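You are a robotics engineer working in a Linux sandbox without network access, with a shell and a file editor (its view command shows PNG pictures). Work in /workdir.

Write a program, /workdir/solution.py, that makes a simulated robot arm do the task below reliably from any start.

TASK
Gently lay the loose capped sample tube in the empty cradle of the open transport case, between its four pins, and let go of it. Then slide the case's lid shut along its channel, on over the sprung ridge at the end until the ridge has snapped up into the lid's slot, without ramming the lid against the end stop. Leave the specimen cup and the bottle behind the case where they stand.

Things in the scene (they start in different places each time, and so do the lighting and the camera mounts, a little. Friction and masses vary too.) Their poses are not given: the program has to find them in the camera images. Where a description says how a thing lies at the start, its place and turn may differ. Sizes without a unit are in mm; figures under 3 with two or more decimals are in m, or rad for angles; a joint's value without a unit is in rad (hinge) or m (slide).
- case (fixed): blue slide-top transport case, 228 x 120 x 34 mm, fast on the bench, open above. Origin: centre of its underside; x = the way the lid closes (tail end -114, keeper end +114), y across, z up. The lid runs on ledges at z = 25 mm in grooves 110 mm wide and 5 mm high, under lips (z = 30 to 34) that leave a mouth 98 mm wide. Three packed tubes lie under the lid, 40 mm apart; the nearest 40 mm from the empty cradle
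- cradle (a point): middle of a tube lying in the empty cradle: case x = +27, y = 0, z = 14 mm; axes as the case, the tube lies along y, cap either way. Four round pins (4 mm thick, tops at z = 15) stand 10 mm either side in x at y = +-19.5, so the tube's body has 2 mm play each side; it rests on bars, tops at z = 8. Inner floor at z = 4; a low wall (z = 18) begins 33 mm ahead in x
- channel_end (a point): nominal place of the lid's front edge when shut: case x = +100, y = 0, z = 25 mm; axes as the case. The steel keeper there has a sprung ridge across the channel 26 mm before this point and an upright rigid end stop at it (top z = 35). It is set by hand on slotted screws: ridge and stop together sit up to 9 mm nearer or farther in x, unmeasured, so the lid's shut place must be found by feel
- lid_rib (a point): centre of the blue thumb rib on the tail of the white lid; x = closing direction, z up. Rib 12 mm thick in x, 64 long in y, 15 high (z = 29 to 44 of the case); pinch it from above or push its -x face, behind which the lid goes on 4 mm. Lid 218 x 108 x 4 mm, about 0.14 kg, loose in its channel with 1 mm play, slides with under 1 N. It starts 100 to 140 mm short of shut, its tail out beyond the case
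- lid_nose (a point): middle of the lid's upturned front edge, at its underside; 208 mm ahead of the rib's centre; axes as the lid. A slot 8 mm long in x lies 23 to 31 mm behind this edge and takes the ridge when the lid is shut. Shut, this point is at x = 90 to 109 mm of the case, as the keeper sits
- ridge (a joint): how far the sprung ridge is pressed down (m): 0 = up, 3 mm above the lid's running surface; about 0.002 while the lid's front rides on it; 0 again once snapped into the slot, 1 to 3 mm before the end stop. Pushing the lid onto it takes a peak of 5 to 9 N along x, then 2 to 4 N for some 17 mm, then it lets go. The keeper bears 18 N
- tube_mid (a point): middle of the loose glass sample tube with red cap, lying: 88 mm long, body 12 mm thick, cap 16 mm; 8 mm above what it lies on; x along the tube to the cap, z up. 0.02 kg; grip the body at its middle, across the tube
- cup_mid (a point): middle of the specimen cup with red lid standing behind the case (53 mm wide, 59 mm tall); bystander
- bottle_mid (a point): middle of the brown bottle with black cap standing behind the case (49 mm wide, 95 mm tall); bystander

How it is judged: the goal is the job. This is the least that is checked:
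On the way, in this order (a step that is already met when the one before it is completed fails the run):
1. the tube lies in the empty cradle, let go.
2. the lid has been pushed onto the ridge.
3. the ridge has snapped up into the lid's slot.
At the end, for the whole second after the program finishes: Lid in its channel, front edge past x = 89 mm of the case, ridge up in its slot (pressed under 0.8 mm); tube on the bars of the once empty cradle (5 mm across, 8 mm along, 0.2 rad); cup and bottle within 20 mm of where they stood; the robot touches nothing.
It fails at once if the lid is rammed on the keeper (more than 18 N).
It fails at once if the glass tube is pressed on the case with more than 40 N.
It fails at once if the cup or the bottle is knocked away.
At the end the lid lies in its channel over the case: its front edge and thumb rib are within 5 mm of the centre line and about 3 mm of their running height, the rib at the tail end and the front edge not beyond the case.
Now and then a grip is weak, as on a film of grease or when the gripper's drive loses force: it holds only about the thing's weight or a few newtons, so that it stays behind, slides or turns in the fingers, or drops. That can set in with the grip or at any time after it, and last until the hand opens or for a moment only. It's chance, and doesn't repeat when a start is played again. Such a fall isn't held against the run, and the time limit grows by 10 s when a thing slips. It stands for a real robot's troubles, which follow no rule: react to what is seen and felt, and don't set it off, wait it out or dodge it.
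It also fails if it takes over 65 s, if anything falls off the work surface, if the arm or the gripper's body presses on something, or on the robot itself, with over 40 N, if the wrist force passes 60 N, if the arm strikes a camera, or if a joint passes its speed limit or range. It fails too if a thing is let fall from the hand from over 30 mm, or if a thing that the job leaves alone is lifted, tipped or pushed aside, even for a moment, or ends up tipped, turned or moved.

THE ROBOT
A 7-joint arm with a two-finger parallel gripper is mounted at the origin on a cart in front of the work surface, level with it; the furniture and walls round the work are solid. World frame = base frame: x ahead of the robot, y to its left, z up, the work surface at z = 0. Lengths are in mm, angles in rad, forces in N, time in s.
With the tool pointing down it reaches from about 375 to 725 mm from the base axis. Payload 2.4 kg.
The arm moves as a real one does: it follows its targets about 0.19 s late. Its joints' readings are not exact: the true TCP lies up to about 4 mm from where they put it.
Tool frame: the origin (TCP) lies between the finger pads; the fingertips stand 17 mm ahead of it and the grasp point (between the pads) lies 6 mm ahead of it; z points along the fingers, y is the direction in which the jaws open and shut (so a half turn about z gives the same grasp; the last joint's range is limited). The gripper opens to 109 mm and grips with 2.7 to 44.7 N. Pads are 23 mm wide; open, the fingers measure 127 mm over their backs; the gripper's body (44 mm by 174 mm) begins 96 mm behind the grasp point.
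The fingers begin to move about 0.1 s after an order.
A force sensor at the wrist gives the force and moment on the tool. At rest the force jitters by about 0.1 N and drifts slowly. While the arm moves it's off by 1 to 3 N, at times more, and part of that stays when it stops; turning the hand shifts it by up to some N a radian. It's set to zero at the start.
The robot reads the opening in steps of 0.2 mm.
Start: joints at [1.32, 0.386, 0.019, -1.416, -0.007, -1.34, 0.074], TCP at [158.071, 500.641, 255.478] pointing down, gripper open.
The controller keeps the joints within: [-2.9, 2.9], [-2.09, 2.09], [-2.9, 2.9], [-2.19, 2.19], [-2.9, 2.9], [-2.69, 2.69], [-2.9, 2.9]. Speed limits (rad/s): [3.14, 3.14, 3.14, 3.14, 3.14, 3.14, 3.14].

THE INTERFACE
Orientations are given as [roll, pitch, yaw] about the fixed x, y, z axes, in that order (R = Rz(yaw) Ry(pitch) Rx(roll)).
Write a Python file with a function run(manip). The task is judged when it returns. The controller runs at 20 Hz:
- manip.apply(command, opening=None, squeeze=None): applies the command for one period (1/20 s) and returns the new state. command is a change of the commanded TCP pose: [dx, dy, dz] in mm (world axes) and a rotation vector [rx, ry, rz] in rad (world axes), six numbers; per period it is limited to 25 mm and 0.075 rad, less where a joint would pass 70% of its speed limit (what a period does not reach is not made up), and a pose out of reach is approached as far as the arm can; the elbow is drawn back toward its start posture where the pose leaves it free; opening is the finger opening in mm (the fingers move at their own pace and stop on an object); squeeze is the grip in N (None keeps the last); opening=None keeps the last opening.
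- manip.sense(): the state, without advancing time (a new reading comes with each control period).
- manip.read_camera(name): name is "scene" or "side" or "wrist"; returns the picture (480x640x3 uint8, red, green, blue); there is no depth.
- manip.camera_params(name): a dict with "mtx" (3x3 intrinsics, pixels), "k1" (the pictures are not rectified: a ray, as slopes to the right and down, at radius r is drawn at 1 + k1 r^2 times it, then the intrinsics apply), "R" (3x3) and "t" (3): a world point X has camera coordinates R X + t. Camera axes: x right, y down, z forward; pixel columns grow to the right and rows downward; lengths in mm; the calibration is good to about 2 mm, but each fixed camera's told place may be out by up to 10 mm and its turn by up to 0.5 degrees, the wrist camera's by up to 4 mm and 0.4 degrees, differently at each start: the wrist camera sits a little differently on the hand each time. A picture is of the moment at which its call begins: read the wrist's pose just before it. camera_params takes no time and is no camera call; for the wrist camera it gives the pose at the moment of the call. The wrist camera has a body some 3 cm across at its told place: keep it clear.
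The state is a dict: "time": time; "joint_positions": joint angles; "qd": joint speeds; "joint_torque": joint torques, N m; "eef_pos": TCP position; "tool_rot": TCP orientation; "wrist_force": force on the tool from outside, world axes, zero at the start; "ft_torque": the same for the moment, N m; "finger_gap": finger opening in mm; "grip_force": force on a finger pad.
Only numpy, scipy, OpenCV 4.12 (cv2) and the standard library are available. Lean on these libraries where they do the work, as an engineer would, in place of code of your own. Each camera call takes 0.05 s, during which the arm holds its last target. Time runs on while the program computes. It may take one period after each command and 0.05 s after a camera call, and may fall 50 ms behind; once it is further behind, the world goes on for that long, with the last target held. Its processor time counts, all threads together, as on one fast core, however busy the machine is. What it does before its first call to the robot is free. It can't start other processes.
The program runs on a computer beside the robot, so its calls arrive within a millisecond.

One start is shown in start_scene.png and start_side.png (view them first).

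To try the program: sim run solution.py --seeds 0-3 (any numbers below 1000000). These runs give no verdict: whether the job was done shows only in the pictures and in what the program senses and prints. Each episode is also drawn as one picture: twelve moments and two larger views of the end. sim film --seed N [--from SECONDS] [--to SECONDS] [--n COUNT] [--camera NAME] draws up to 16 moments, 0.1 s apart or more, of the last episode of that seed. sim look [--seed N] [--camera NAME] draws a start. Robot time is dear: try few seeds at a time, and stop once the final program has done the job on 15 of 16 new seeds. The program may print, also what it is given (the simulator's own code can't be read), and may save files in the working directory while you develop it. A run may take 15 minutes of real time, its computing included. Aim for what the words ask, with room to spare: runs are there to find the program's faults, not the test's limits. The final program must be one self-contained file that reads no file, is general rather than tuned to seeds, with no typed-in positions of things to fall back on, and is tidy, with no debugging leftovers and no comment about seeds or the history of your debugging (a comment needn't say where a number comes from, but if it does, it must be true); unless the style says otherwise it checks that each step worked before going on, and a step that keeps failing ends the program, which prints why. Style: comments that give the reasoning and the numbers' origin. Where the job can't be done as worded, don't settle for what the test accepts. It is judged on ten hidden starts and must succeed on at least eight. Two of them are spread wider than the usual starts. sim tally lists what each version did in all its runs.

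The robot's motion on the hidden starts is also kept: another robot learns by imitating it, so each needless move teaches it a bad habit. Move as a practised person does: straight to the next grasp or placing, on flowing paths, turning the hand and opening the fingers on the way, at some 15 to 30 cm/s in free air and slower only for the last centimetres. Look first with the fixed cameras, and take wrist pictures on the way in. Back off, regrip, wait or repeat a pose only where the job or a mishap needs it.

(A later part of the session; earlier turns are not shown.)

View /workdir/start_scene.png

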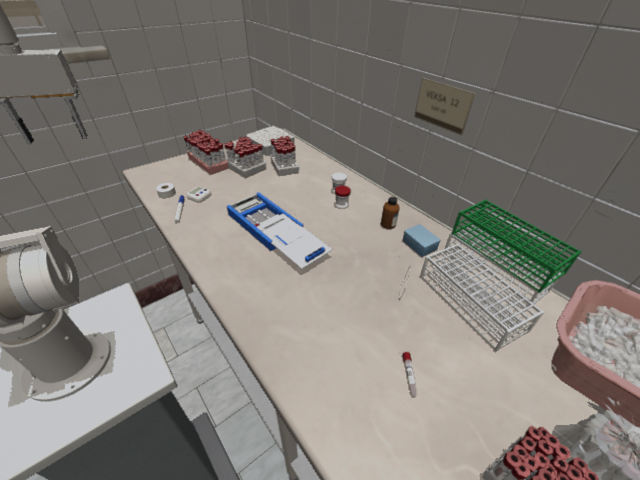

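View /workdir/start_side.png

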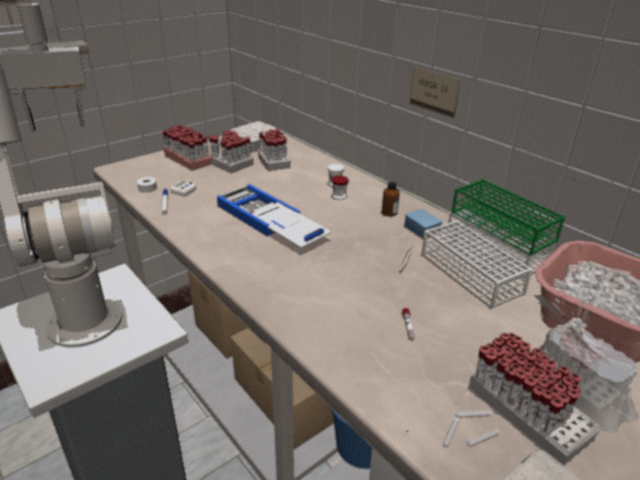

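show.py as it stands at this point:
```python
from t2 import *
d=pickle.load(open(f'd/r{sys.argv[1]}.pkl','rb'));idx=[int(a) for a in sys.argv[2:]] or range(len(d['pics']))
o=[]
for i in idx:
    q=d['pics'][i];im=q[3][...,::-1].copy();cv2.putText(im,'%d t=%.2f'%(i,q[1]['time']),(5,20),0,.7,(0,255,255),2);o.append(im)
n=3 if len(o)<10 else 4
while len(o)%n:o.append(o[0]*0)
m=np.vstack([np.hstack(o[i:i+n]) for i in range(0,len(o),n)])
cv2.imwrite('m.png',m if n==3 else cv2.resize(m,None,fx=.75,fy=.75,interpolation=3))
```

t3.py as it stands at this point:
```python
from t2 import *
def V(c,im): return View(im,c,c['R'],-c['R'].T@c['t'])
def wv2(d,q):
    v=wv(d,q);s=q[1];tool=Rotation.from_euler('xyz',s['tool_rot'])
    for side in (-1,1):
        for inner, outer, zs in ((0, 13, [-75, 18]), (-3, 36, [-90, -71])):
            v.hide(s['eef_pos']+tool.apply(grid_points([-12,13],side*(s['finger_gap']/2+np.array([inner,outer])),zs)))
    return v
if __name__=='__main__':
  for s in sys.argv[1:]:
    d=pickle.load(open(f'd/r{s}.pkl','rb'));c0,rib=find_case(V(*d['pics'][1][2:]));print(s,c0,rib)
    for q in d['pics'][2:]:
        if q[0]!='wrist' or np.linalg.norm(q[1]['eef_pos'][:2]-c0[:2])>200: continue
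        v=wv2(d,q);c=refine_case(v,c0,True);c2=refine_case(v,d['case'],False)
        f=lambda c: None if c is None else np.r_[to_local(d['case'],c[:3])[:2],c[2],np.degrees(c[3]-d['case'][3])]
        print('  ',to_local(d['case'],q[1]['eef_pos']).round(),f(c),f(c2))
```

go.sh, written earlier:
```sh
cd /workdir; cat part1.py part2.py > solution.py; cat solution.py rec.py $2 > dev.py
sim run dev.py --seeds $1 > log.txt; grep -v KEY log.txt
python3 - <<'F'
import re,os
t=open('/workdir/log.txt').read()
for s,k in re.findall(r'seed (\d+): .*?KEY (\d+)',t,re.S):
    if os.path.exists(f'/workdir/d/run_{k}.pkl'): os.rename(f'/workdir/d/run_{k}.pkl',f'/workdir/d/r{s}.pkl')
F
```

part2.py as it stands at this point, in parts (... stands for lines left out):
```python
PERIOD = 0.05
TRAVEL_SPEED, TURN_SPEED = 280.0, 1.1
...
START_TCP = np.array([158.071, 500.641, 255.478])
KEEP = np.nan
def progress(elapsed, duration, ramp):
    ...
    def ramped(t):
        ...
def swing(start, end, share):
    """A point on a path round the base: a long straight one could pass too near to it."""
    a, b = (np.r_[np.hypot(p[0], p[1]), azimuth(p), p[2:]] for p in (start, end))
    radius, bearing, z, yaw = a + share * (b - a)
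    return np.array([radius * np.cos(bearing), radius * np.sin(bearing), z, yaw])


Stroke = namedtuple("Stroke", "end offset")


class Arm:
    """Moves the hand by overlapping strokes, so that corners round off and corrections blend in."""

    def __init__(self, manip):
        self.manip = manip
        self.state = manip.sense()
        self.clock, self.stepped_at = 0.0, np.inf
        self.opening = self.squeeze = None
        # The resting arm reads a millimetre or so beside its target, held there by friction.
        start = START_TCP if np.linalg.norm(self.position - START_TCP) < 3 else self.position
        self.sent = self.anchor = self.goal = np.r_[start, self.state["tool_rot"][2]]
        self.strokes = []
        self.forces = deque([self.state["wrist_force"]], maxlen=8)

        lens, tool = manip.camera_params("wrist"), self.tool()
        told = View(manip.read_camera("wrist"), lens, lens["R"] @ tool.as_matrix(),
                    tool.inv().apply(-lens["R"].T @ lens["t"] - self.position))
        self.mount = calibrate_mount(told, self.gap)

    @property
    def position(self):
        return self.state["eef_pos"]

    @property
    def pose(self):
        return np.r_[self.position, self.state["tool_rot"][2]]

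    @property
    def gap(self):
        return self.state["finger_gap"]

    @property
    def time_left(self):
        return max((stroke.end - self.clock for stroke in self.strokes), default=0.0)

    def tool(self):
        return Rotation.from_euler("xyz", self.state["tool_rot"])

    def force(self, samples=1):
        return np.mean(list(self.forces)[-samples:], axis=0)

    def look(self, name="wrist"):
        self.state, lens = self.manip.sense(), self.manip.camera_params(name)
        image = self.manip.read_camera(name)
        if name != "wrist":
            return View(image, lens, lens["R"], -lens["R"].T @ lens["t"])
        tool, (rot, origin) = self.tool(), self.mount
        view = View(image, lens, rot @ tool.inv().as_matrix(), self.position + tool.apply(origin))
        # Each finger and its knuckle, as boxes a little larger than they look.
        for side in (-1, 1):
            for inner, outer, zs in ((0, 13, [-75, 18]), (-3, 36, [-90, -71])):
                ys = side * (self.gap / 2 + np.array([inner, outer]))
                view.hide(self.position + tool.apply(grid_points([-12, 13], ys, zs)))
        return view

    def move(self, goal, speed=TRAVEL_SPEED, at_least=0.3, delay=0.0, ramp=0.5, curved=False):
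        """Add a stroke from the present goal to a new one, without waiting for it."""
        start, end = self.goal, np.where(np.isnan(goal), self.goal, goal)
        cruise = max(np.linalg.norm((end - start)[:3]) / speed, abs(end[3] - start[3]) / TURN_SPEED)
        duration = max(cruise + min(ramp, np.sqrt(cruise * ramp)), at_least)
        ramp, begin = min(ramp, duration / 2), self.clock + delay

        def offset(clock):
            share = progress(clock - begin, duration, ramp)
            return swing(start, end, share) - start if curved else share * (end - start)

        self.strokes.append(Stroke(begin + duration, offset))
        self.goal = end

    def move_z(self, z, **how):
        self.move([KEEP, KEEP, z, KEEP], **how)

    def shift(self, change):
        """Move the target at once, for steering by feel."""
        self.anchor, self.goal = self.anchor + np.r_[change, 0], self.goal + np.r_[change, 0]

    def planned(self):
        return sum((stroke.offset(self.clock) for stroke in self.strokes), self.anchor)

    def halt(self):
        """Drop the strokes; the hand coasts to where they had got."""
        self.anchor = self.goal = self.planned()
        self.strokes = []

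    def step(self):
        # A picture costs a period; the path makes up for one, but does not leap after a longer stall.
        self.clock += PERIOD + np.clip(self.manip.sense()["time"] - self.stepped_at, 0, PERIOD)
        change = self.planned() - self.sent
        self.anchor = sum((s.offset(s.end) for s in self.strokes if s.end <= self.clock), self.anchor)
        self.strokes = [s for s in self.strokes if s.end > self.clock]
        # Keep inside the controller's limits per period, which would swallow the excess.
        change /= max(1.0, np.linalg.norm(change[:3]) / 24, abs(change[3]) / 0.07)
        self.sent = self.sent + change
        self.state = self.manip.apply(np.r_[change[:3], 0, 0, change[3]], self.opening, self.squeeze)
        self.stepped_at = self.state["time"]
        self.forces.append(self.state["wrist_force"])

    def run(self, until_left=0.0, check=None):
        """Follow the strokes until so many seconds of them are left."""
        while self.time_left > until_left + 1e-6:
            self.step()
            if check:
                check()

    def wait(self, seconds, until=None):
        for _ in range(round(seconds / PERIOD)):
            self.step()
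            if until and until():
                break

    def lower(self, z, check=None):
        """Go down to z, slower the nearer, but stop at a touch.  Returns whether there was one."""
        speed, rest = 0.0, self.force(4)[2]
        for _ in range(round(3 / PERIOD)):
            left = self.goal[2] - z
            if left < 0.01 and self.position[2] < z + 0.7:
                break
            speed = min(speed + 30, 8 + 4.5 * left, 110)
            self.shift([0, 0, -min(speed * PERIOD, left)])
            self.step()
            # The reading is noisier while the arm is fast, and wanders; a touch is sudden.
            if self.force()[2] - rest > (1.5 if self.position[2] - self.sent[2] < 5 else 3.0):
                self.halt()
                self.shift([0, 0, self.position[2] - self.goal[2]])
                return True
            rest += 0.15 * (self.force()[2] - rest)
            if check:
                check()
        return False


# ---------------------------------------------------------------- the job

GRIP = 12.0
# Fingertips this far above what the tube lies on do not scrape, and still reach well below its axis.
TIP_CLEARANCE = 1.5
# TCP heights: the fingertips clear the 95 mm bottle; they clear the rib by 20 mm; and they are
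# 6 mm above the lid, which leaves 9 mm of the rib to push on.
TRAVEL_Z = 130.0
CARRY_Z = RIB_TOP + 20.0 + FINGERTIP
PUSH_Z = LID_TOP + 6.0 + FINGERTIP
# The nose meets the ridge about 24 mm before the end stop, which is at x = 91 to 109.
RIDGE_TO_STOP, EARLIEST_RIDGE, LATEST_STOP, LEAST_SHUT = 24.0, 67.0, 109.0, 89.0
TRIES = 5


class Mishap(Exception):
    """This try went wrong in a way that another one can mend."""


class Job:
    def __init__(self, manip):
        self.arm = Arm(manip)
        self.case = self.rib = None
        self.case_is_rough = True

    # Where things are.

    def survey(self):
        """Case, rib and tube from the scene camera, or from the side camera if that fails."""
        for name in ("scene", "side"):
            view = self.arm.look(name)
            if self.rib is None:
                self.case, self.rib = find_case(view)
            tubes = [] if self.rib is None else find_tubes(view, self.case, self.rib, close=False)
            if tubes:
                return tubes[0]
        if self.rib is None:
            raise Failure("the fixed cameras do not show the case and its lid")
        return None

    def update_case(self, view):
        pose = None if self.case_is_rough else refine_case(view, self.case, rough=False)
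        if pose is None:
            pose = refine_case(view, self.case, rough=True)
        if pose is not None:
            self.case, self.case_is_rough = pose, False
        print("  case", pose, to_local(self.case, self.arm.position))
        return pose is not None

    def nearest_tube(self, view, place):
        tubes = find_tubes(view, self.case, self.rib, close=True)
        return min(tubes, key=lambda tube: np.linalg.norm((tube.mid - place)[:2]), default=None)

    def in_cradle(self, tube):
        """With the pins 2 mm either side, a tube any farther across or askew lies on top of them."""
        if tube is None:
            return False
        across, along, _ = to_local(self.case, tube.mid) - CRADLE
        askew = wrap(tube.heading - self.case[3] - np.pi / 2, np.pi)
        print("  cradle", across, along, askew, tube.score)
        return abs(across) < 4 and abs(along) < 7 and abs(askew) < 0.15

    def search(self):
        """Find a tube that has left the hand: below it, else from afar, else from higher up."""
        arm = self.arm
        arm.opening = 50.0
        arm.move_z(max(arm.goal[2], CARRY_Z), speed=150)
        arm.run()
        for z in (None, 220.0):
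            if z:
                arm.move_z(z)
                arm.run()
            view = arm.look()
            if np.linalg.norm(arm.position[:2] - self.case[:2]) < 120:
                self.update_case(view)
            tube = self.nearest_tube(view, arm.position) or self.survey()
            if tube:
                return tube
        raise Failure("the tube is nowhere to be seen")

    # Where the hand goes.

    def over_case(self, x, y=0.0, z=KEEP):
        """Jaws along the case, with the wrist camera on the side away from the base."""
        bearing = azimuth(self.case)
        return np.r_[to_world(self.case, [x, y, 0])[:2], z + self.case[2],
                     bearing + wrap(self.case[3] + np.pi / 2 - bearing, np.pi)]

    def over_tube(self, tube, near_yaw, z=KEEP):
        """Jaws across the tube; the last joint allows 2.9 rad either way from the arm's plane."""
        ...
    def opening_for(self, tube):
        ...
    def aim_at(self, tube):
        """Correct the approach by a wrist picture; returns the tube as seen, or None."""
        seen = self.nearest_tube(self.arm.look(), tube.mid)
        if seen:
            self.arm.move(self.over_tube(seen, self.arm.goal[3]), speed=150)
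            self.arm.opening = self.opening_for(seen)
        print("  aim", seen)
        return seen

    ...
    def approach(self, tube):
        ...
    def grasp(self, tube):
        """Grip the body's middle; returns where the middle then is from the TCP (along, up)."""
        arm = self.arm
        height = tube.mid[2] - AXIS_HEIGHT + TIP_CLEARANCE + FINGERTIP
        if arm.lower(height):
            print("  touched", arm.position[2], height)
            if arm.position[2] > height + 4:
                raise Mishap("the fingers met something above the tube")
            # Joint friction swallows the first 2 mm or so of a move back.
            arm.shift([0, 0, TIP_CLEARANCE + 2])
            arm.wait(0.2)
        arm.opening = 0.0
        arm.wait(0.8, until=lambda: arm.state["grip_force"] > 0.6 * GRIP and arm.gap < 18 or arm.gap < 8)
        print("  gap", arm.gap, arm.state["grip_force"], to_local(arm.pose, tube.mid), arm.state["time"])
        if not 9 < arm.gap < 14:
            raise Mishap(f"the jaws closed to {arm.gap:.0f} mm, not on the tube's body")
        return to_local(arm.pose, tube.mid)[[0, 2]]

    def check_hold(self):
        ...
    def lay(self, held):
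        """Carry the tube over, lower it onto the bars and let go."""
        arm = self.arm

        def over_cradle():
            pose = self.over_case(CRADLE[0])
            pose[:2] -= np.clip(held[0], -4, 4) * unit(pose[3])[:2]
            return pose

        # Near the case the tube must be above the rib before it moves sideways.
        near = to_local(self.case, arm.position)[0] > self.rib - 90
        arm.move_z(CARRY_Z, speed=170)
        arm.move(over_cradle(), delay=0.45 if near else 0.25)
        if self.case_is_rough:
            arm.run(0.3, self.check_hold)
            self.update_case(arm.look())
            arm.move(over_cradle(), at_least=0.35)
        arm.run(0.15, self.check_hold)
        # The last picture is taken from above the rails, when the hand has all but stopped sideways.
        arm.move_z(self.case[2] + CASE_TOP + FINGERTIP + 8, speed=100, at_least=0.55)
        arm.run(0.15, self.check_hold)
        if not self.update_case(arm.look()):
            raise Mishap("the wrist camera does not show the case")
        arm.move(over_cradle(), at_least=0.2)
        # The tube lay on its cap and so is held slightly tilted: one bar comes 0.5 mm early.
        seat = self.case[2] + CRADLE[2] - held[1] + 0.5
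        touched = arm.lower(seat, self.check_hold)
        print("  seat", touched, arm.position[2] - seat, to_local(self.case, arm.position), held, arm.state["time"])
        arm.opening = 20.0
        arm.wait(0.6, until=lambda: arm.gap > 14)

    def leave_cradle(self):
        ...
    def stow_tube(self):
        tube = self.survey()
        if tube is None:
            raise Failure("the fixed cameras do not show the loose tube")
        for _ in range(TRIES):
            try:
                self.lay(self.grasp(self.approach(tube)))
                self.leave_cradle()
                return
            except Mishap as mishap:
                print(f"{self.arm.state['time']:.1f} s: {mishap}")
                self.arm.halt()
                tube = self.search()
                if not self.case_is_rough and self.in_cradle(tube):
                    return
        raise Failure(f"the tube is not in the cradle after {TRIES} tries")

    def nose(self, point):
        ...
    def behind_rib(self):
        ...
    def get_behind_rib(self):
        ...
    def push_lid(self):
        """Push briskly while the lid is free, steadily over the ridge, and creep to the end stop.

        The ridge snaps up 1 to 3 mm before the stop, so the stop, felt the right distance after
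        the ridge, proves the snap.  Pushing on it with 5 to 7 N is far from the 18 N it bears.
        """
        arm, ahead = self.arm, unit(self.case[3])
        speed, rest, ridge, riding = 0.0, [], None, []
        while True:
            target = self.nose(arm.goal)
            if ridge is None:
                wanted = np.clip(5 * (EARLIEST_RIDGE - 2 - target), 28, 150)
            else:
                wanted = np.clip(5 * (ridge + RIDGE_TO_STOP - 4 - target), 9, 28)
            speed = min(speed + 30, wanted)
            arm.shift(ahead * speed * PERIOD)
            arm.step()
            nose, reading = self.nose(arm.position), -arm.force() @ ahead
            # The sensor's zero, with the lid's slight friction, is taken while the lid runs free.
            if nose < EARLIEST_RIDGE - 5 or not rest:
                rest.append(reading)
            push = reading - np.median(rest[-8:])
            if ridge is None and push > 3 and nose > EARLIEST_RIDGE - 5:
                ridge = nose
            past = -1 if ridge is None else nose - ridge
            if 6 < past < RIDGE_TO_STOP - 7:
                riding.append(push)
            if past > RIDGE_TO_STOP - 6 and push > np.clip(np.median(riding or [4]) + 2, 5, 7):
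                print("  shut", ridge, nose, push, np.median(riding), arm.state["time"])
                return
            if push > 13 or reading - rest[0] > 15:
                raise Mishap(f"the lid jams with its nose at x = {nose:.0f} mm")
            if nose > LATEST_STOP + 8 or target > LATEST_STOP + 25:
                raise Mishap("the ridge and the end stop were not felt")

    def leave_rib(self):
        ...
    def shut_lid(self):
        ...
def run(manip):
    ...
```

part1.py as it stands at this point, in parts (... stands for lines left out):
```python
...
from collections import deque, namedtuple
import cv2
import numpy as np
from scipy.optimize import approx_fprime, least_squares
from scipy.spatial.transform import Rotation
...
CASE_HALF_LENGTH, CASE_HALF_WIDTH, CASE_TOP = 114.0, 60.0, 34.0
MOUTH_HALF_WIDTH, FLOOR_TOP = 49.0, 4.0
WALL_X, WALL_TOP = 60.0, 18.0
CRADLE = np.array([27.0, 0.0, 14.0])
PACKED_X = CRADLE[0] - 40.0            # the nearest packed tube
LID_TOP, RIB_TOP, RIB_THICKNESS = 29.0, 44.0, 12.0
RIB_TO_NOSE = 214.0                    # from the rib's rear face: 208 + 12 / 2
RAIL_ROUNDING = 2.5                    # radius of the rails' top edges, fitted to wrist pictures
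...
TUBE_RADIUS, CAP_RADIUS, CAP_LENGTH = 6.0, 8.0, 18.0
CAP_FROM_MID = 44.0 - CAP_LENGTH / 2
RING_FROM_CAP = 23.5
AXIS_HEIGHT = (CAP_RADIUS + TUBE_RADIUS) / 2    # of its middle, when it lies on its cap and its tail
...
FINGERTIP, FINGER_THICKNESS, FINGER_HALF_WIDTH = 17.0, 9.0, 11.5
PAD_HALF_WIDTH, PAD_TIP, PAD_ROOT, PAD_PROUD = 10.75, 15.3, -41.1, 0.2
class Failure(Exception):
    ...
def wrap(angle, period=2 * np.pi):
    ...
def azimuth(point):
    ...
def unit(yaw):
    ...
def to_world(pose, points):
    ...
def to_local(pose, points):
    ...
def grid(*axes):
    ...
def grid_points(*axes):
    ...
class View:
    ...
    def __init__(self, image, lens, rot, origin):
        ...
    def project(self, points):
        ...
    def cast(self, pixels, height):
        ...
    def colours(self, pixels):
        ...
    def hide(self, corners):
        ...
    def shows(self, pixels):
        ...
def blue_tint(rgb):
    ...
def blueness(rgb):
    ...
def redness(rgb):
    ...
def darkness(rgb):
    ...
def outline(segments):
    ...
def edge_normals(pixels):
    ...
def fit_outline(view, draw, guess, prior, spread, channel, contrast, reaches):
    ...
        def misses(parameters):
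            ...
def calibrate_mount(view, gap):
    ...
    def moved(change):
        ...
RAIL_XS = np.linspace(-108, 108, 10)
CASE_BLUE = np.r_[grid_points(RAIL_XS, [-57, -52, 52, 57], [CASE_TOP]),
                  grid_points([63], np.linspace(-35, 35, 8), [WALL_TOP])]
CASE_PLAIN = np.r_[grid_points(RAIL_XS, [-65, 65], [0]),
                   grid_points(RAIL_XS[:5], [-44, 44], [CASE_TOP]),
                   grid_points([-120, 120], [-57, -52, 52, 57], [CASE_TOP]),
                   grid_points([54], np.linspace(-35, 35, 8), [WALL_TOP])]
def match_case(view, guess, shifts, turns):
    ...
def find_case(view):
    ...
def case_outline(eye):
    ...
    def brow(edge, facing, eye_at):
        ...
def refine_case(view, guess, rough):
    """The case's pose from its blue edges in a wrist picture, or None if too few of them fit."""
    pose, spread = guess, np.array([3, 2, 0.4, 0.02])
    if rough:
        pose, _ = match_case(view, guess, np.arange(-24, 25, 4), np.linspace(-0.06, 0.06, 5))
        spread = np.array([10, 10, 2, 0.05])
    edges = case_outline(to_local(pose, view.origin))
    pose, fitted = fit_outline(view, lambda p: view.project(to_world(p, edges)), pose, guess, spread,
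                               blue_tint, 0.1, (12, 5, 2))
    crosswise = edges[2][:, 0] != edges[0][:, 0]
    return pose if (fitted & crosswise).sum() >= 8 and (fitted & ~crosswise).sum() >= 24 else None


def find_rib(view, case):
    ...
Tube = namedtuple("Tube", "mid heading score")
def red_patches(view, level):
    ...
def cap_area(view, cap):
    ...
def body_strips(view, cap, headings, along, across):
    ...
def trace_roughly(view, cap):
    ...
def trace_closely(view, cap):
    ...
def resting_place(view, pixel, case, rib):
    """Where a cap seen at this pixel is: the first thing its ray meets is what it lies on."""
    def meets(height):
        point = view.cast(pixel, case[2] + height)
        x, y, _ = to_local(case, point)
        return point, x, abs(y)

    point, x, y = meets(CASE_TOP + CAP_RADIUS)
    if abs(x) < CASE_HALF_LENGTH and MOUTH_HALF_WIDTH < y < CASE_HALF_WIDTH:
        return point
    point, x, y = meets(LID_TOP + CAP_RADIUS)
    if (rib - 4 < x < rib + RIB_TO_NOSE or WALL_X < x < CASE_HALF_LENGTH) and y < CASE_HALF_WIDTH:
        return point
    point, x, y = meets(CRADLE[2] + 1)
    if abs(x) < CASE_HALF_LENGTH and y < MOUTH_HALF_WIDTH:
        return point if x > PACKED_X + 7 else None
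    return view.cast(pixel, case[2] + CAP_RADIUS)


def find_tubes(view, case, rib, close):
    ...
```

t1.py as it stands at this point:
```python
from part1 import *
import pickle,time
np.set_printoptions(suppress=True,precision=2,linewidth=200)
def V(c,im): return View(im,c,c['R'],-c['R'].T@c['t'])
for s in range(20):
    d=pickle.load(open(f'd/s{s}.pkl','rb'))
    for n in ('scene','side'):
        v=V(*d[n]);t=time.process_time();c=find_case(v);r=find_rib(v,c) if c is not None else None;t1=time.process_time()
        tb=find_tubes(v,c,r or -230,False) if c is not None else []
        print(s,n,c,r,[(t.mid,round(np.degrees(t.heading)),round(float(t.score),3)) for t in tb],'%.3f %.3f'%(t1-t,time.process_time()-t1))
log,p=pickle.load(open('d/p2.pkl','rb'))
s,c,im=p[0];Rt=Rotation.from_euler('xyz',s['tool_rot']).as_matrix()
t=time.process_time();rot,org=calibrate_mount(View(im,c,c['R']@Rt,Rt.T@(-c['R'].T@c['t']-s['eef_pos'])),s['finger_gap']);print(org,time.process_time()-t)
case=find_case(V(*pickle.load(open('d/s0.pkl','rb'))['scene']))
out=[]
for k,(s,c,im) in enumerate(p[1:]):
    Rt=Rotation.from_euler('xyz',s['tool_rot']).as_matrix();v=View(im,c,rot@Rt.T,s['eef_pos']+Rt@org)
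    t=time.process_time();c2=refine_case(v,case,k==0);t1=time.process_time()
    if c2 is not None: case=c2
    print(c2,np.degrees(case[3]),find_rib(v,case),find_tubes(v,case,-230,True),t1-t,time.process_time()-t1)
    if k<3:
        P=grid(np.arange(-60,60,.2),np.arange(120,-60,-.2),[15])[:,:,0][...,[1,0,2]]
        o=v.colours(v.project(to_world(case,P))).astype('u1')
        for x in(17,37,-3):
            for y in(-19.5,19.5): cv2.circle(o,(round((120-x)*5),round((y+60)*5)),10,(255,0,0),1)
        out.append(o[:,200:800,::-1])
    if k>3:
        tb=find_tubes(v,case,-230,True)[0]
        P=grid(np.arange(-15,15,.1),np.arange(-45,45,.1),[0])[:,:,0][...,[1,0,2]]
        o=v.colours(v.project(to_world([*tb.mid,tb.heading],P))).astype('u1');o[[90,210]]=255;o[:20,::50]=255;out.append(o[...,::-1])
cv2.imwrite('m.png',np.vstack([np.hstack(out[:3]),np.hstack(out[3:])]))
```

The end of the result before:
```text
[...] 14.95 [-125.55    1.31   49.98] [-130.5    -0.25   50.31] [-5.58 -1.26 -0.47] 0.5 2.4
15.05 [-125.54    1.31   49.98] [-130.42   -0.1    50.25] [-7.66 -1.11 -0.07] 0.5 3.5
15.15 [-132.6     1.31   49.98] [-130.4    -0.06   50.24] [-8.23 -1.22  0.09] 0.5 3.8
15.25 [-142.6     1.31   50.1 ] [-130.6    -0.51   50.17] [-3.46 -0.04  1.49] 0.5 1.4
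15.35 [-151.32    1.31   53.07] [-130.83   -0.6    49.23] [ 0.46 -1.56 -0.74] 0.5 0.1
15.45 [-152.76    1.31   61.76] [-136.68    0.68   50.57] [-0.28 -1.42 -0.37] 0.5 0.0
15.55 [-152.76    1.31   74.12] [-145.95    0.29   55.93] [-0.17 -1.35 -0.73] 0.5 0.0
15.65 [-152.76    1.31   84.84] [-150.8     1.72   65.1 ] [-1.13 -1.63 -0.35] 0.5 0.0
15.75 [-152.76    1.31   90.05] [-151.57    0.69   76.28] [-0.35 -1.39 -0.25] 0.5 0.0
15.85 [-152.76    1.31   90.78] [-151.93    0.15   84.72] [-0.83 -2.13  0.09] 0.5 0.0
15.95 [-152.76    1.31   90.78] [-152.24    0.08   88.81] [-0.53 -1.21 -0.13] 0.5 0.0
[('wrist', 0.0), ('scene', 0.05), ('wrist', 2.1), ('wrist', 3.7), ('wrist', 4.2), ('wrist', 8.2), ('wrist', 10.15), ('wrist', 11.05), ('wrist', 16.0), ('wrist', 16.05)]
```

```bash
cd /workdir; sed -i 's/TIP_CLEARANCE = 1.5/TIP_CLEARANCE = 2.5/; s/np.clip(5 \* (ridge + RIDGE_TO_STOP - 4 - target), 9, 28)/np.clip(3 * (ridge + RIDGE_TO_STOP - 3 - target), 10, 18)/; s/arm.shift(\[0, 0, TIP_CLEARANCE + 2\])/arm.shift([0, 0, TIP_CLEARANCE + 1])/' part2.py; sed -i 's/print("  aim", seen)/print("  aim", seen and (seen.mid, round(seen.heading, 2), round(float(seen.score), 2)))/' part2.py; bash go.sh 6-13 | grep -v drawn
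```

```text
seed 6: ran (17.55 s)
  peaks (forces smoothed over 0.04 s; joint_speed as a share of its limit): {'wrist_N': 8.07, 'joint_speed': 0.36}
  printed:
      case [622.07 167.1   -2.25   1.51] [-38.52  87.53 185.  ]
      aim (array([ 502.17, -245.47,    4.75]), np.float64(4.25), 0.37)
      aim (array([ 501.63, -245.05,    4.75]), np.float64(4.2), 0.41)
      gap 11.448 11.985944509506226 [  0.01  -0.06 -12.27] 5.35
      case [622.73 167.45  -1.98   1.51] [28.73 -0.67 73.84]
      seat False 0.5279963127088863 [26.96 -0.   27.29] [  0.01 -12.27] 8.95
      cradle -1.2768623752667736 -0.3379441099282372 0.08512217387543819 0.36820954
      rib -227.5 -226.5
      shut 86.43296251034613 109.1745606048826 5.210288753369128 2.434534238886004 15.15
      end rib nose 108.5
    Done: the tube is in the cradle and the lid is shut.
    END t=16.20
seed 7: ran (17.3 s)
  peaks (forces smoothed over 0.04 s; joint_speed as a share of its limit): {'wrist_N': 7.34, 'joint_speed': 0.32}
  printed:
      case None [-61.1  131.78 188.81]
      aim (array([ 403.44, -247.19,    7.  ]), np.float64(0.72), 0.37)
      aim (array([ 404.42, -247.28,    7.  ]), np.float64(0.75), 0.35)
      gap 11.448 11.984709352254868 [  0.07  -0.15 -12.04] 5.25
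      case [623.34 188.52  -2.29   1.44] [-44.66  21.7   85.57]
      case [624.06 188.62  -2.27   1.44] [28.41  0.41 73.92]
      seat True 1.713723644020476 [26.93  0.07 28.26] [  0.07 -12.04] 8.95
      cradle -0.49981622462680164 -0.4969411840035587 0.0019227416553935228 0.3428461
      rib -225.5 -222.0
      shut 73.6183882610114 96.91717064948047 5.85475963009831 2.93830440517285 14.9
      end rib nose 96.0
    Done: the tube is in the cradle and the lid is shut.
    END t=15.95
seed 8: ran (18.4 s)
  peaks (forces smoothed over 0.04 s; joint_speed as a share of its limit): {'wrist_N': 8.28, 'joint_speed': 0.19}
  printed:
      case [632.35 221.99  -3.28   1.72] [-36.35  62.4  190.99]
      aim (array([ 565.56, -314.36,    3.72]), np.float64(3.1), 0.39)
      aim (array([ 565.65, -313.96,    3.72]), np.float64(3.1), 0.36)
      gap 11.448 11.996068954467773 [  0.18  -0.06 -11.87] 5.75
      case [632.62 223.39  -2.64   1.72] [26.07 -0.64 70.28]
      seat False 0.6081164345441579 [27.02  0.18 26.97] [  0.18 -11.87] 9.8
      cradle -0.7812085694158313 -0.7372758908569206 0.058590999211828754 0.35599583
      rib -239.0 -236.0
      shut 84.28671634248803 107.03203197190359 5.204039575380057 2.614750718336493 15.95
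      end rib nose 106.0
    Done: the tube is in the cradle and the lid is shut.
    END t=17.05
seed 9: ran (17.85 s)
  peaks (forces smoothed over 0.04 s; joint_speed as a share of its limit): {'wrist_N': 8.67, 'joint_speed': 0.46}
  printed:
      case [457.97 182.85  -2.47   1.72] [ 18.01 -66.3  196.18]
      aim (array([ 533.14, -275.61,    4.53]), np.float64(1.86), 0.17)
      aim (array([ 533.91, -277.06,    4.53]), np.float64(1.86), 0.18)
      gap 11.448 11.986662894487381 [  0.09   0.03 -12.59] 5.5
      case [457.13 185.16  -2.37   1.71] [26.56 -1.89 73.77]
      seat False 0.4774743655322169 [26.96  0.1  27.57] [  0.09 -12.59] 9.25
      cradle -0.7044557333884818 0.1374213233508894 -0.013263234360284315 0.22953267
      rib -240.5 -241.0
      shut 81.11754122474198 104.47747029162657 5.611323497730027 3.15484399512351 15.45
      end rib nose 103.5
    Done: the tube is in the cradle and the lid is shut.
    END t=16.50
seed 10: ran (17.65 s)
  peaks (forces smoothed over 0.04 s; joint_speed as a share of its limit): {'wrist_N': 7.63, 'joint_speed': 0.21}
  printed:
      case [580.89  42.12  -1.75   1.4 ] [-13.69  24.66 181.97]
      aim (array([ 432.82, -363.12,    5.25]), np.float64(5.94), 0.38)
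      aim (array([ 433.23, -362.79,    5.25]), np.float64(5.94), 0.37)
      gap 11.448 11.99023962020874 [  0.43  -0.07 -11.27] 5.7
      case [581.64  42.64  -1.78   1.4 ] [26.51 -0.96 72.72]
      seat False 0.694044384057726 [27.23  0.5  26.47] [  0.43 -11.27] 9.3
      cradle -0.5006187716638557 -0.6832356009680565 0.0007008507536720998 0.35365525
      rib -232.5 -235.0
      shut 77.35722404865675 100.70582061313597 5.135152852179857 2.5997152875293583 15.25
      end rib nose 100.0
    Done: the tube is in the cradle and the lid is shut.
    END t=16.30
seed 11: ran (18.2 s)
  peaks (forces smoothed over 0.04 s; joint_speed as a share of its limit): {'wrist_N': 7.48, 'joint_speed': 0.24}
  printed:
      case [497.8  198.47  -2.77   1.34] [ -7.61 -13.15 206.3 ]
      aim (array([ 385.29, -401.61,    4.23]), np.float64(5.51), 0.4)
      aim (array([ 386.85, -400.43,    4.23]), np.float64(5.48), 0.35)
      gap 11.607 12.031743851570013 [  0.13   3.87 -11.44] 5.8
      case [499.2  204.7   -2.99   1.34] [21.79 -1.45 73.99]
      seat False 0.6970804541731077 [27.27  0.47 26.64] [  0.13 -11.44] 10.05
      cradle -1.2175384864421623 -0.3986486406461367 -0.01983201924637079 0.3646906
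      rib -227.0 -209.0
      shut 71.43525385696518 93.818886793688 5.018450554722644 1.8563750386484381 15.75
      end rib nose 93.0
    Done: the tube is in the cradle and the lid is shut.
    END t=16.85
seed 12: ran (18.25 s)
  peaks (forces smoothed over 0.04 s; joint_speed as a share of its limit): {'wrist_N': 8.47, 'joint_speed': 0.2}
  printed:
      case [613.74 215.25  -2.28   1.42] [-56.19  84.96 199.81]
      aim (array([ 421.56, -381.19,    4.72]), np.float64(2.13), 0.4)
      aim (array([ 422.18, -380.59,    4.72]), np.float64(2.15), 0.37)
      gap 11.448 12.521680953068426 [  0.52   0.65 -10.92] 5.75
      case [614.63 216.05  -2.16   1.42] [26.62  0.52 73.65]
      seat False 0.44395884064750035 [27.03  0.52 25.87] [  0.52 -10.92] 10.1
      cradle -0.8771614184719958 -0.8379994863072477 0.0891660093144071 0.36892694
      rib -224.0 -230.0
      shut 74.219123427337 97.49203926275625 5.444149885137062 3.1058753797101053 15.85
      end rib nose 96.5
    Done: the tube is in the cradle and the lid is shut.
    END t=16.90
seed 13: ran (17.4 s)
  peaks (forces smoothed over 0.04 s; joint_speed as a share of its limit): {'wrist_N': 7.77, 'joint_speed': 0.45}
  printed:
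      case [551.93  59.21  -0.96   1.46] [ -2.09 -62.16 173.45]
      aim (array([ 584.13, -311.63,    6.04]), np.float64(1.62), 0.25)
      aim (array([ 584.44, -311.24,    6.04]), np.float64(1.62), 0.25)
      gap 11.448 11.989999115467072 [  0.01   0.07 -12.61] 5.7
      case [551.66  60.42  -1.48   1.46] [27.99 -1.01 72.95]
      seat True 0.7142046595462261 [26.88 -0.05 27.82] [  0.01 -12.61] 9.25
      cradle -0.6692732701688797 -0.10942242352585518 0.009270493749164999 0.26193362
      rib -222.5 -219.5
      shut 69.92090802411465 93.23827798917398 5.812615891419861 2.7547166618663375 15.0
      end rib nose 92.5
    Done: the tube is in the cradle and the lid is shut.
    END t=16.05
8 run
```

```bash
cd /workdir; python3 show.py 11 2 5 6 7 8 1; python3 - <<'E'
from t3 import *
for s in range(5,14):
    d=pickle.load(open(f'd/r{s}.pkl','rb'))
    q=d['pics'][2];v=wv2(d,q);c=refine_case(v,find_case(V(*d['pics'][1][2:]))[0],True)
    g=[x[2]['grip_force'] for x in d['log'] if 11<x[2]['finger_gap']<12 and x[1]==0 and x[2]['time']<9]
    print(s, c is not None and find_rib(v,c), find_case(V(*d['pics'][1][2:]))[1], min(g[2:]))
E
```

View /workdir/m.png

```text
5 None -233.5 11.999550014734268
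6 None -226.5 11.983879208564758
7 False -222.0 11.982041895389557
8 None -236.0 11.995114535093307
9 None -241.0 11.98471873998642
10 None -235.0 8.968549221754074
11 None -209.0 11.969086825847626
12 None -230.0 11.968045234680176
13 None -219.5 11.988142132759094
```

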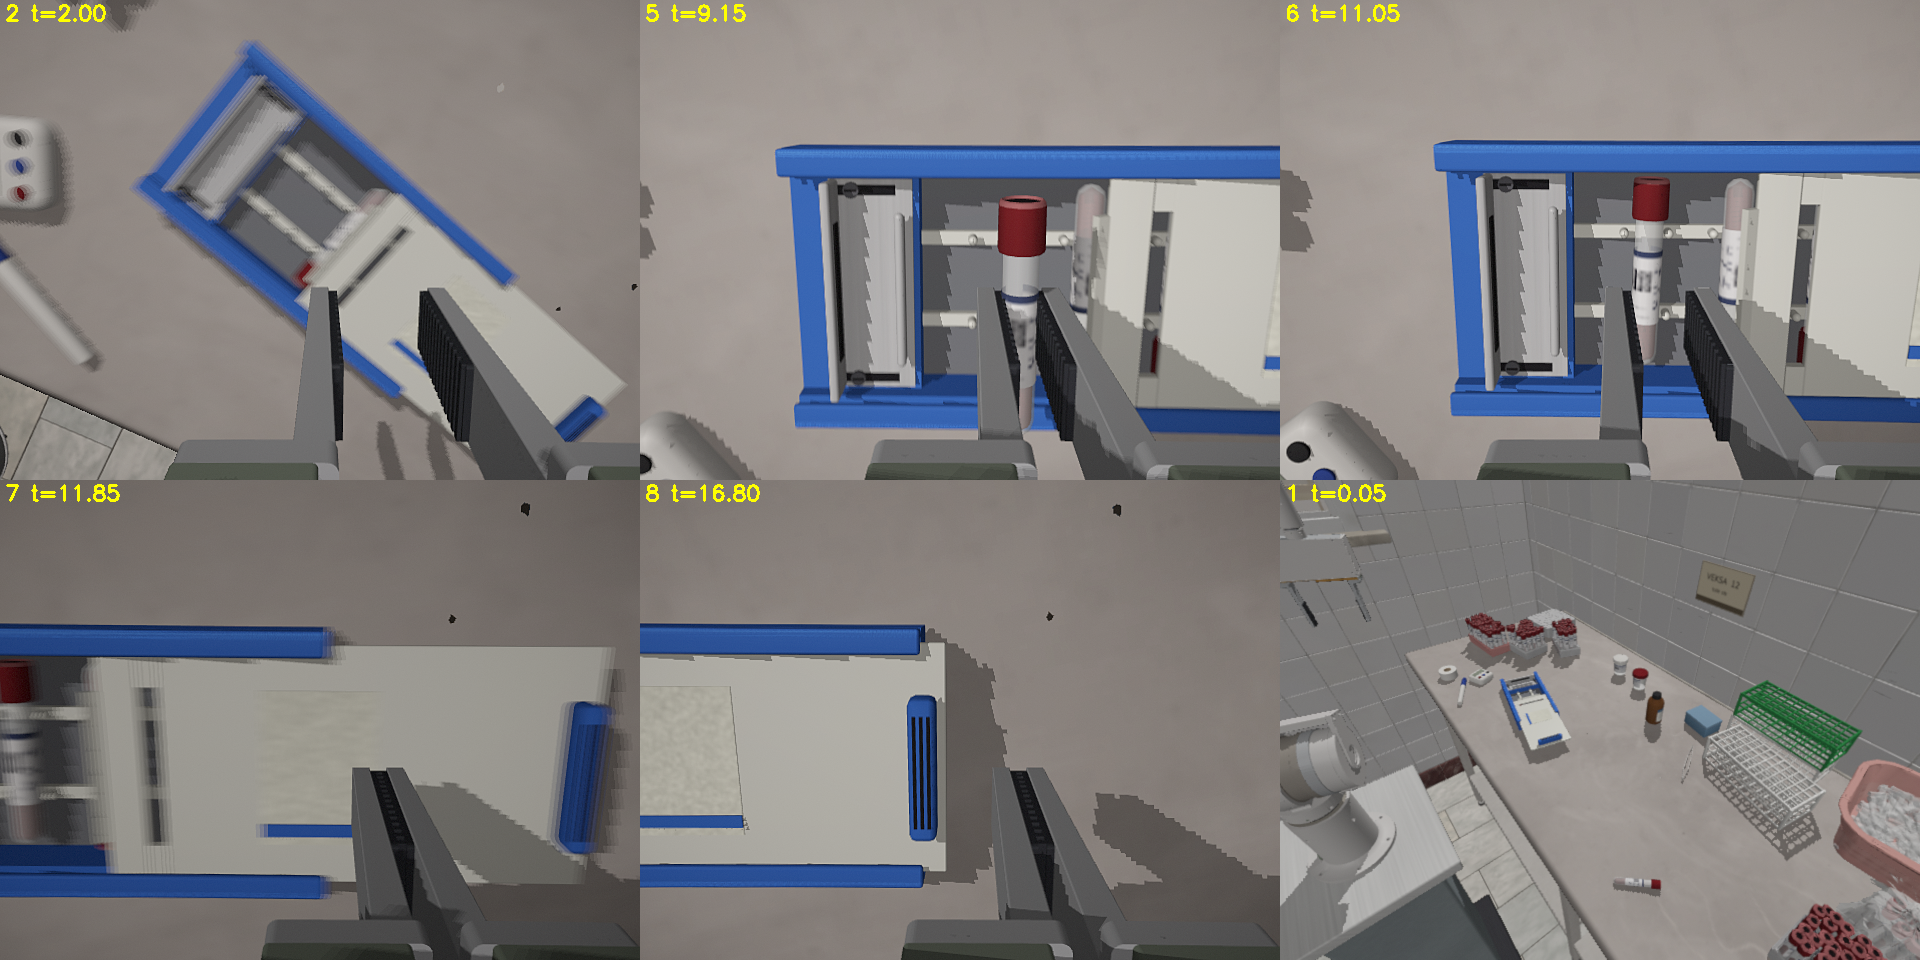

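```bash
cd /workdir; python3 - <<'E'
s=open('part1.py').read()
s=s.replace("np.arange(-24, 25, 4)","np.arange(-32, 33, 4)")
s=s.replace("    return view.cast(pixel, case[2] + CAP_RADIUS)","    # The arm's height error changes across the bench, so only half of that at the case is counted.\n    return view.cast(pixel, case[2] / 2 + CAP_RADIUS)")
open('part1.py','w').write(s)
s=open('part2.py').read()
s=s.replace("TIP_CLEARANCE = 2.5","TIP_CLEARANCE = 2.2")
a=s.index("    def halt(");b=s.index("    def step(")
s=s[:a]+'''    def halt(self, braking=0.0):
        """Drop the strokes and come to rest, evenly over the braking time."""
        self.anchor = self.goal = self.planned()
        self.strokes = []
        if braking:
            begin, coast = self.clock, self.velocity * braking / 2
            self.strokes = [Stroke(begin + braking, lambda t: coast * (1 - max(0, 1 - (t - begin) / braking) ** 2))]
            self.goal = self.goal + coast

'''+s[b:]
s=s.replace('''        self.clock += PERIOD + np.clip(self.manip.sense()["time"] - self.stepped_at, 0, PERIOD)
''','''        elapsed = PERIOD + np.clip(self.manip.sense()["time"] - self.stepped_at, 0, PERIOD)
        self.clock += elapsed
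''').replace("        self.sent = self.sent + change\n","        self.sent, self.velocity = self.sent + change, change / elapsed\n").replace("        self.strokes = []\n        self.forces","        self.strokes, self.velocity = [], np.zeros(4)\n        self.forces")
s=s.replace("def lower(self, z, check=None):","def lower(self, z, check=None, touch=1.5):").replace("> (1.5 if self.position[2] - self.sent[2] < 5 else 3.0):","> touch + (1.5 if self.position[2] - self.sent[2] > 5 else 0):")
a=s.index("    def survey(");b=s.index("    def update_case(")
s=s[:a]+'''    def survey(self):
        """The loose tube from the scene camera, else from the side camera, else None.

        A fixed camera misplaces things by up to 30 mm, so each keeps its own idea of the case.
        """
        for name in ("scene", "side"):
            view = self.arm.look(name)
            case, rib = self.from_afar.get(name) or find_case(view)
            if case is None:
                continue
            self.from_afar[name] = case, rib
            if self.case is None:
                self.case, self.rib = case, rib
            for tube in find_tubes(view, case, rib, close=False):
                return tube
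        if self.case is None:
            raise Failure("the fixed cameras do not show the case and its lid")
        return None

'''+s[b:]
s=s.replace("        self.case_is_rough = True\n","        self.case_is_rough = True\n        self.from_afar = {}\n")
a=s.index("    def search(");b=s.index("    # Where the hand goes.")
s=s[:a]+'''    def search(self):
        """Find a tube that has left the hand: just below it, else from afar, else from higher up."""
        arm = self.arm
        arm.halt(braking=0.2)
        if 9 < arm.gap < 18 and arm.state["grip_force"] > 1 and arm.position[2] > CARRY_Z - 20:
            raise Failure("the tube is still in the hand, too high to let go")
        arm.opening = 22.0
        arm.move_z(max(arm.goal[2], CARRY_Z), speed=150)
        arm.run()
        arm.opening = 50.0
        for z in (arm.goal[2], 200.0, 260.0):
            arm.move_z(z)
            arm.run()
            view = arm.look()
            if np.linalg.norm(arm.position[:2] - self.case[:2]) < 100:
                self.update_case(view)
            tube = self.nearest_tube(view, arm.position) or self.survey()
            print("  search", z, tube and to_local(self.case, tube.mid), tube and tube.heading - self.case[3])
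            if tube:
                return tube
        raise Failure("the tube is nowhere to be seen")

'''+s[b:]
s=s.replace("                self.arm.halt()\n                tube = self.search()","                tube = self.search()")
s=s.replace('''        arm.opening = 20.0
        arm.wait(0.6''','''        if touched and arm.position[2] > seat + 3:
            # An early touch: the tube has turned in the fingers.  A light grip lets it turn back.
            arm.squeeze = LIGHT_GRIP
            arm.wait(0.2)
            arm.lower(seat, self.check_hold, touch=4.0)
            if arm.position[2] > seat + 25:
                raise Failure("something keeps the tube out of the cradle")
        arm.opening, arm.squeeze = 20.0, GRIP
        arm.wait(0.6''').replace("GRIP = 12.0","GRIP, LIGHT_GRIP = 12.0, 3.0")
s=s.replace('''        if not self.update_case(arm.look()):
            raise Mishap("the wrist camera does not show the case")
''','''        if not any(self.update_case(arm.look()) for _ in range(3)):
            raise Failure("the wrist camera does not show the case")
''')
s=s.replace('''        if 9 < arm.gap < 18 and arm.state["grip_force"] > 1 and arm.position[2] > CARRY_Z - 20:
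            raise Failure("the tube is still in the hand, too high to let go")
''','')
open('part2.py','w').write(s)
E
cat > mkhook.py <<'E'
import pickle,sys
from part1 import *
tr={}
for a in sys.argv[1:]:
    s,x=a.split(':');d=pickle.load(open(f'd/s{s}.pkl','rb'));tr['%d'%(abs(d['scene'][0]['t'][0])*1000)]=float(x)
open('hook.py','w').write(f'''
_TR={tr}
def _HOOK(r,o,q):
    st=r.m.sense();x=_TR['%d'%(abs(r.m.camera_params('scene')['t'][0])*1000)];n=getattr(r,'n',0)
    if n==0 and o==0 and 9<st['finger_gap']<14 and st['eef_pos'][2]>19 and to_local(r.job.case,st['eef_pos'])[0]>x:
        n=1;print('DROP',st['time'],to_local(r.job.case,st['eef_pos']))
    if 0<n<5: o=15.
    if n: r.n=n+1
    return o,q
''')
E
python3 mkhook.py 14:-900 15:-340 16:-270 17:-190 18:-110 19:-40; bash go.sh 14-19 hook.py | grep -v "  case\|  rib\|end rib"
```

```text
seed 14: ran (22.5 s)
  peaks (forces smoothed over 0.04 s; joint_speed as a share of its limit): {'wrist_N': 7.45, 'joint_speed': 0.31}
  printed:
      aim (array([ 463.12, -452.29,    6.06]), np.float64(4.58), 0.23)
      aim (array([ 462.62, -452.07,    6.06]), np.float64(4.57), 0.25)
      gap 11.448 11.989122033119202 [ -0.66   0.49 -12.18] 6.0
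    DROP 6.35 [-538.99  273.2    22.4 ]
    6.8 s: the tube slipped out of the hand
      search 82.23024817192862 [-536.15  262.69    8.87] 2.782956492883157
      cradle -563.1487092163574 262.69284439650687 1.2121601660882604 0.11410857
      aim (array([ 469.78, -454.8 ,    6.06]), np.float64(4.52), 0.25)
      aim (array([ 469.46, -453.84,    6.06]), np.float64(4.53), 0.25)
      gap 11.448 11.991219520568848 [  0.04   0.04 -12.3 ] 9.7
      seat False 0.6162998556505457 [26.97  0.04 27.42] [  0.04 -12.3 ] 13.9
      cradle -1.7511396643901378 -0.006780491319564597 0.06429138182319516 0.24825446
      shut 80.01935937831229 103.03470176508065 5.612040863921527 2.711961244096111 20.1
    Done: the tube is in the cradle and the lid is shut.
    END t=21.15
seed 15: stopped at 15.34 s: the force at the wrist passed 60 N (15.34 s)
  peaks (forces smoothed over 0.04 s; joint_speed as a share of its limit): {'wrist_N': 60.06, 'joint_speed': 0.46}
  printed:
      aim (array([ 538.21, -334.18,    1.28]), np.float64(2.6), 0.24)
      aim (array([ 538.4 , -333.09,    1.28]), np.float64(2.62), 0.23)
      touched 15.447512489853496 13.48023754041402
      gap 11.448 11.989766210317612 [  0.78  -0.52 -15.61] 5.9
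    DROP 6.9 [-338.07  -65.55   92.94]
    7.3 s: the tube slipped out of the hand
      search 81.0 [-234.6   -57.47   12.72] 1.9860142180845435
      cradle -261.60110692258036 -57.46537080771421 0.4152178912896469 0.10705733
      aim (array([ 521.79, -110.65,    1.28]), np.float64(4.84), 0.07)
      aim None
    10.5 s: the wrist camera does not show the tube
      search 81.0 [-218.89  -10.62   12.72] 3.7400701163388446
      cradle -245.88822115976728 -10.622943300177852 -0.9723188640458451 0.07606982
      aim (array([ 563.13, -135.77,    1.28]), np.float64(3.3), 0.24)
seed 16: ran (21.05 s)
  peaks (forces smoothed over 0.04 s; joint_speed as a share of its limit): {'wrist_N': 3.44, 'joint_speed': 0.36}
  printed:
      aim (array([ 440.65, -455.47,    6.2 ]), np.float64(0.96), 0.14)
      aim (array([ 441.01, -455.37,    6.2 ]), np.float64(0.96), 0.15)
      gap 11.448 11.98221355676651 [  0.01   0.   -12.1 ] 6.0
    DROP 7.9 [-256.34   36.92   83.92]
    8.3 s: the tube slipped out of the hand
      search 81.0 [-204.09   17.46   37.61] -1.0819213947972166
      cradle -231.09478412605498 17.455479794935748 0.48887493199767995 0.19169873
      aim (array([523.64, -66.17,  34.39]), np.float64(0.22), 0.1)
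      aim None
    10.3 s: the wrist camera does not show the tube
      search 81.0 None None
      search 200.0 [-23.5   -2.11  36.  ] 1.5753423913641502
      cradle -50.49543795655084 -2.114041113267296 0.0045460645692536605 0.40980864
      aim None
      aim None
    13.6 s: the wrist camera does not show the tube
      search 81.0 [-204.14   17.85   37.49] -1.080680423571343
      cradle -231.13546180934318 17.853108331785975 0.4901159032235536 0.18903914
      aim None
      aim None
    15.8 s: the wrist camera does not show the tube
      search 81.0 None None
      search 200.0 [-22.25  -2.01  36.  ] 1.5765833625900239
      cradle -49.24996789433112 -2.005756878536253 0.005787035795127293 0.41484338
      aim None
      aim None
    19.0 s: the wrist camera does not show the tube
      search 81.0 [-204.11   17.95   37.52] -1.0809873776816987
      cradle -231.11304203343965 17.952509341731073 0.48980894911319783 0.1883673
    Gave up: the tube is not in the cradle after 5 tries
    END t=19.70
seed 17: ran (14.8 s)
  peaks (forces smoothed over 0.04 s; joint_speed as a share of its limit): {'wrist_N': 4.76, 'joint_speed': 0.21}
  printed:
      aim (array([ 486.64, -352.33,    6.13]), np.float64(0.21), 0.39)
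      aim (array([ 487.1 , -351.93,    6.13]), np.float64(0.21), 0.38)
      gap 11.448 11.99840784072876 [  0.22  -0.17 -11.33] 5.7
    DROP 7.4 [-187.77   20.61   84.14]
    7.8 s: the tube slipped out of the hand
      search 81.0 [-8.65 -6.   36.  ] 1.5535111549174556
      cradle -35.654961716934935 -6.003301118659126 -0.01728517187744094 0.33448046
      aim (array([573.63, 109.45,  34.86]), np.float64(3.06), 0.32)
      aim None
    9.1 s: the wrist camera does not show the tube
      search 81.0 [-9.46 -6.96 36.  ] 1.5527067288601066
      cradle -36.45509495159184 -6.961825566817138 -0.018089597934789925 0.32761636
      aim (array([574.33, 108.7 ,  34.82]), np.float64(3.06), 0.33)
      aim None
    10.3 s: the wrist camera does not show the tube
      search 81.0 [-9.63 -6.93 36.  ] 1.5534244346075865
      cradle -36.629391737854775 -6.929807455211638 -0.017371892187310056 0.30870485
      aim (array([574.26, 108.66,  34.58]), np.float64(3.06), 0.31)
      aim None
    11.6 s: the wrist camera does not show the tube
      search 81.0 [-9.71 -6.81 36.  ] 1.55345169132096
      cradle -36.7056069134875 -6.809934992647406 -0.01734463547393661 0.30914745
      aim (array([574.3 , 108.6 ,  34.58]), np.float64(3.06), 0.32)
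      aim None
    12.8 s: the wrist camera does not show the tube
      search 81.0 [-9.73 -6.91 36.  ] 1.5531189012237243
      cradle -36.73305961925853 -6.906472990260177 -0.017677425571172245 0.3213989
    Gave up: the tube is not in the cradle after 5 tries
    END t=13.45
seed 18: ran (22.5 s)
  peaks (forces smoothed over 0.04 s; joint_speed as a share of its limit): {'wrist_N': 7.29, 'joint_speed': 0.38}
  printed:
      aim (array([ 476.79, -483.56,    6.91]), np.float64(4.27), 0.38)
      aim (array([ 476.64, -483.04,    6.91]), np.float64(4.21), 0.36)
      gap 11.448 11.965287029743195 [ -1.54   0.44 -12.05] 6.15
    DROP 8.4 [-102.66  -33.56   82.55]
    8.8 s: the tube slipped out of the hand
      search 81.0 [-38.22 -14.75  36.  ] 1.7492357832800511
      cradle -65.2190226349814 -14.748301143469163 0.17843945648515458 0.3679236
      aim None
      aim (array([462.5 ,  28.65,  35.23]), np.float64(3.14), 0.36)
      gap 12.719999999999999 12.246980861545183 [ -0.1   -0.15 -12.23] 11.5
      seat False 0.6614511572369395 [27.09 -0.05 27.39] [ -0.1  -12.23] 13.75
      cradle -2.055184591229409 -1.1219473649526126 0.060650998263915845 0.31012645
      shut 86.29095358424769 109.31376755892724 5.701613302087355 1.9032529735129922 20.1
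    Done: the tube is in the cradle and the lid is shut.
    END t=21.15
seed 19: ran (18.65 s)
  peaks (forces smoothed over 0.04 s; joint_speed as a share of its limit): {'wrist_N': 47.65, 'joint_speed': 0.41}
  printed:
      aim (array([ 459.4 , -256.76,    4.25]), np.float64(0.65), 0.38)
      aim (array([ 459.88, -256.99,    4.25]), np.float64(0.67), 0.35)
      gap 11.448 11.99786514043808 [  0.08  -0.1  -11.78] 5.35
    DROP 7.2 [-29.96 -16.39  88.  ]
    7.6 s: the tube slipped out of the hand
      search 81.0 [ 5.99 -1.42 14.  ] 4.679730385406133
      cradle -21.005386849620052 -1.4164950420428724 -0.03265859497855672 0.37712044
      aim (array([449.1 ,  59.63,  13.3 ]), np.float64(6.03), 0.35)
      aim (array([448.95,  59.88,  13.3 ]), np.float64(6.03), 0.35)
      touched 36.2216924936161 25.495401104284422
    9.4 s: the fingers met something above the tube
      search 81.0 [ 6.04 -1.49 14.  ] 4.679299573263405
      cradle -20.963089766200866 -1.4923533112531695 -0.03308940712128461 0.35188425
      aim (array([449.01,  59.65,  13.33]), np.float64(6.03), 0.36)
      aim (array([449.01,  59.82,  13.33]), np.float64(6.03), 0.35)
      touched 36.217523870370876 25.53096192163373
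    11.7 s: the fingers met something above the tube
      search 81.0 [ 6.04 -1.49 14.  ] 4.678662150507869
      cradle -20.962436228066906 -1.4896721138103937 -0.0337268298768203 0.3449567
      aim (array([449.04,  59.68,  13.3 ]), np.float64(6.03), 0.35)
      aim (array([449.04,  59.84,  13.3 ]), np.float64(6.03), 0.34)
      touched 36.18895962147933 25.50369714068604
    13.9 s: the fingers met something above the tube
      search 81.0 [ 6.05 -1.48 14.  ] 4.67867569301347
      cradle -20.95384649570064 -1.4831828723488627 -0.03371328737121981 0.35600242
      aim (array([448.97,  59.66,  13.33]), np.float64(6.03), 0.37)
      aim (array([449.09,  59.81,  13.33]), np.float64(6.03), 0.35)
      touched 36.186928474639366 25.531076330402623
    16.2 s: the fingers met something above the tube
      search 81.0 [ 5.88 -1.46 14.  ] 4.678938167157797
      cradle -21.117011719340415 -1.4620501861124628 -0.03345081322689225 0.34974673
    Gave up: the tube is not in the cradle after 5 tries
    END t=17.30
seed 14 drawn, picture: /workdir/pics/film_49_14.png
seed 15 drawn, picture: /workdir/pics/film_49_15.png
seed 16 drawn, picture: /workdir/pics/film_49_16.png
seed 17 drawn, picture: /workdir/pics/film_49_17.png
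seed 18 drawn, picture: /workdir/pics/film_49_18.png
seed 19 drawn, picture: /workdir/pics/film_49_19.png
6 run
```

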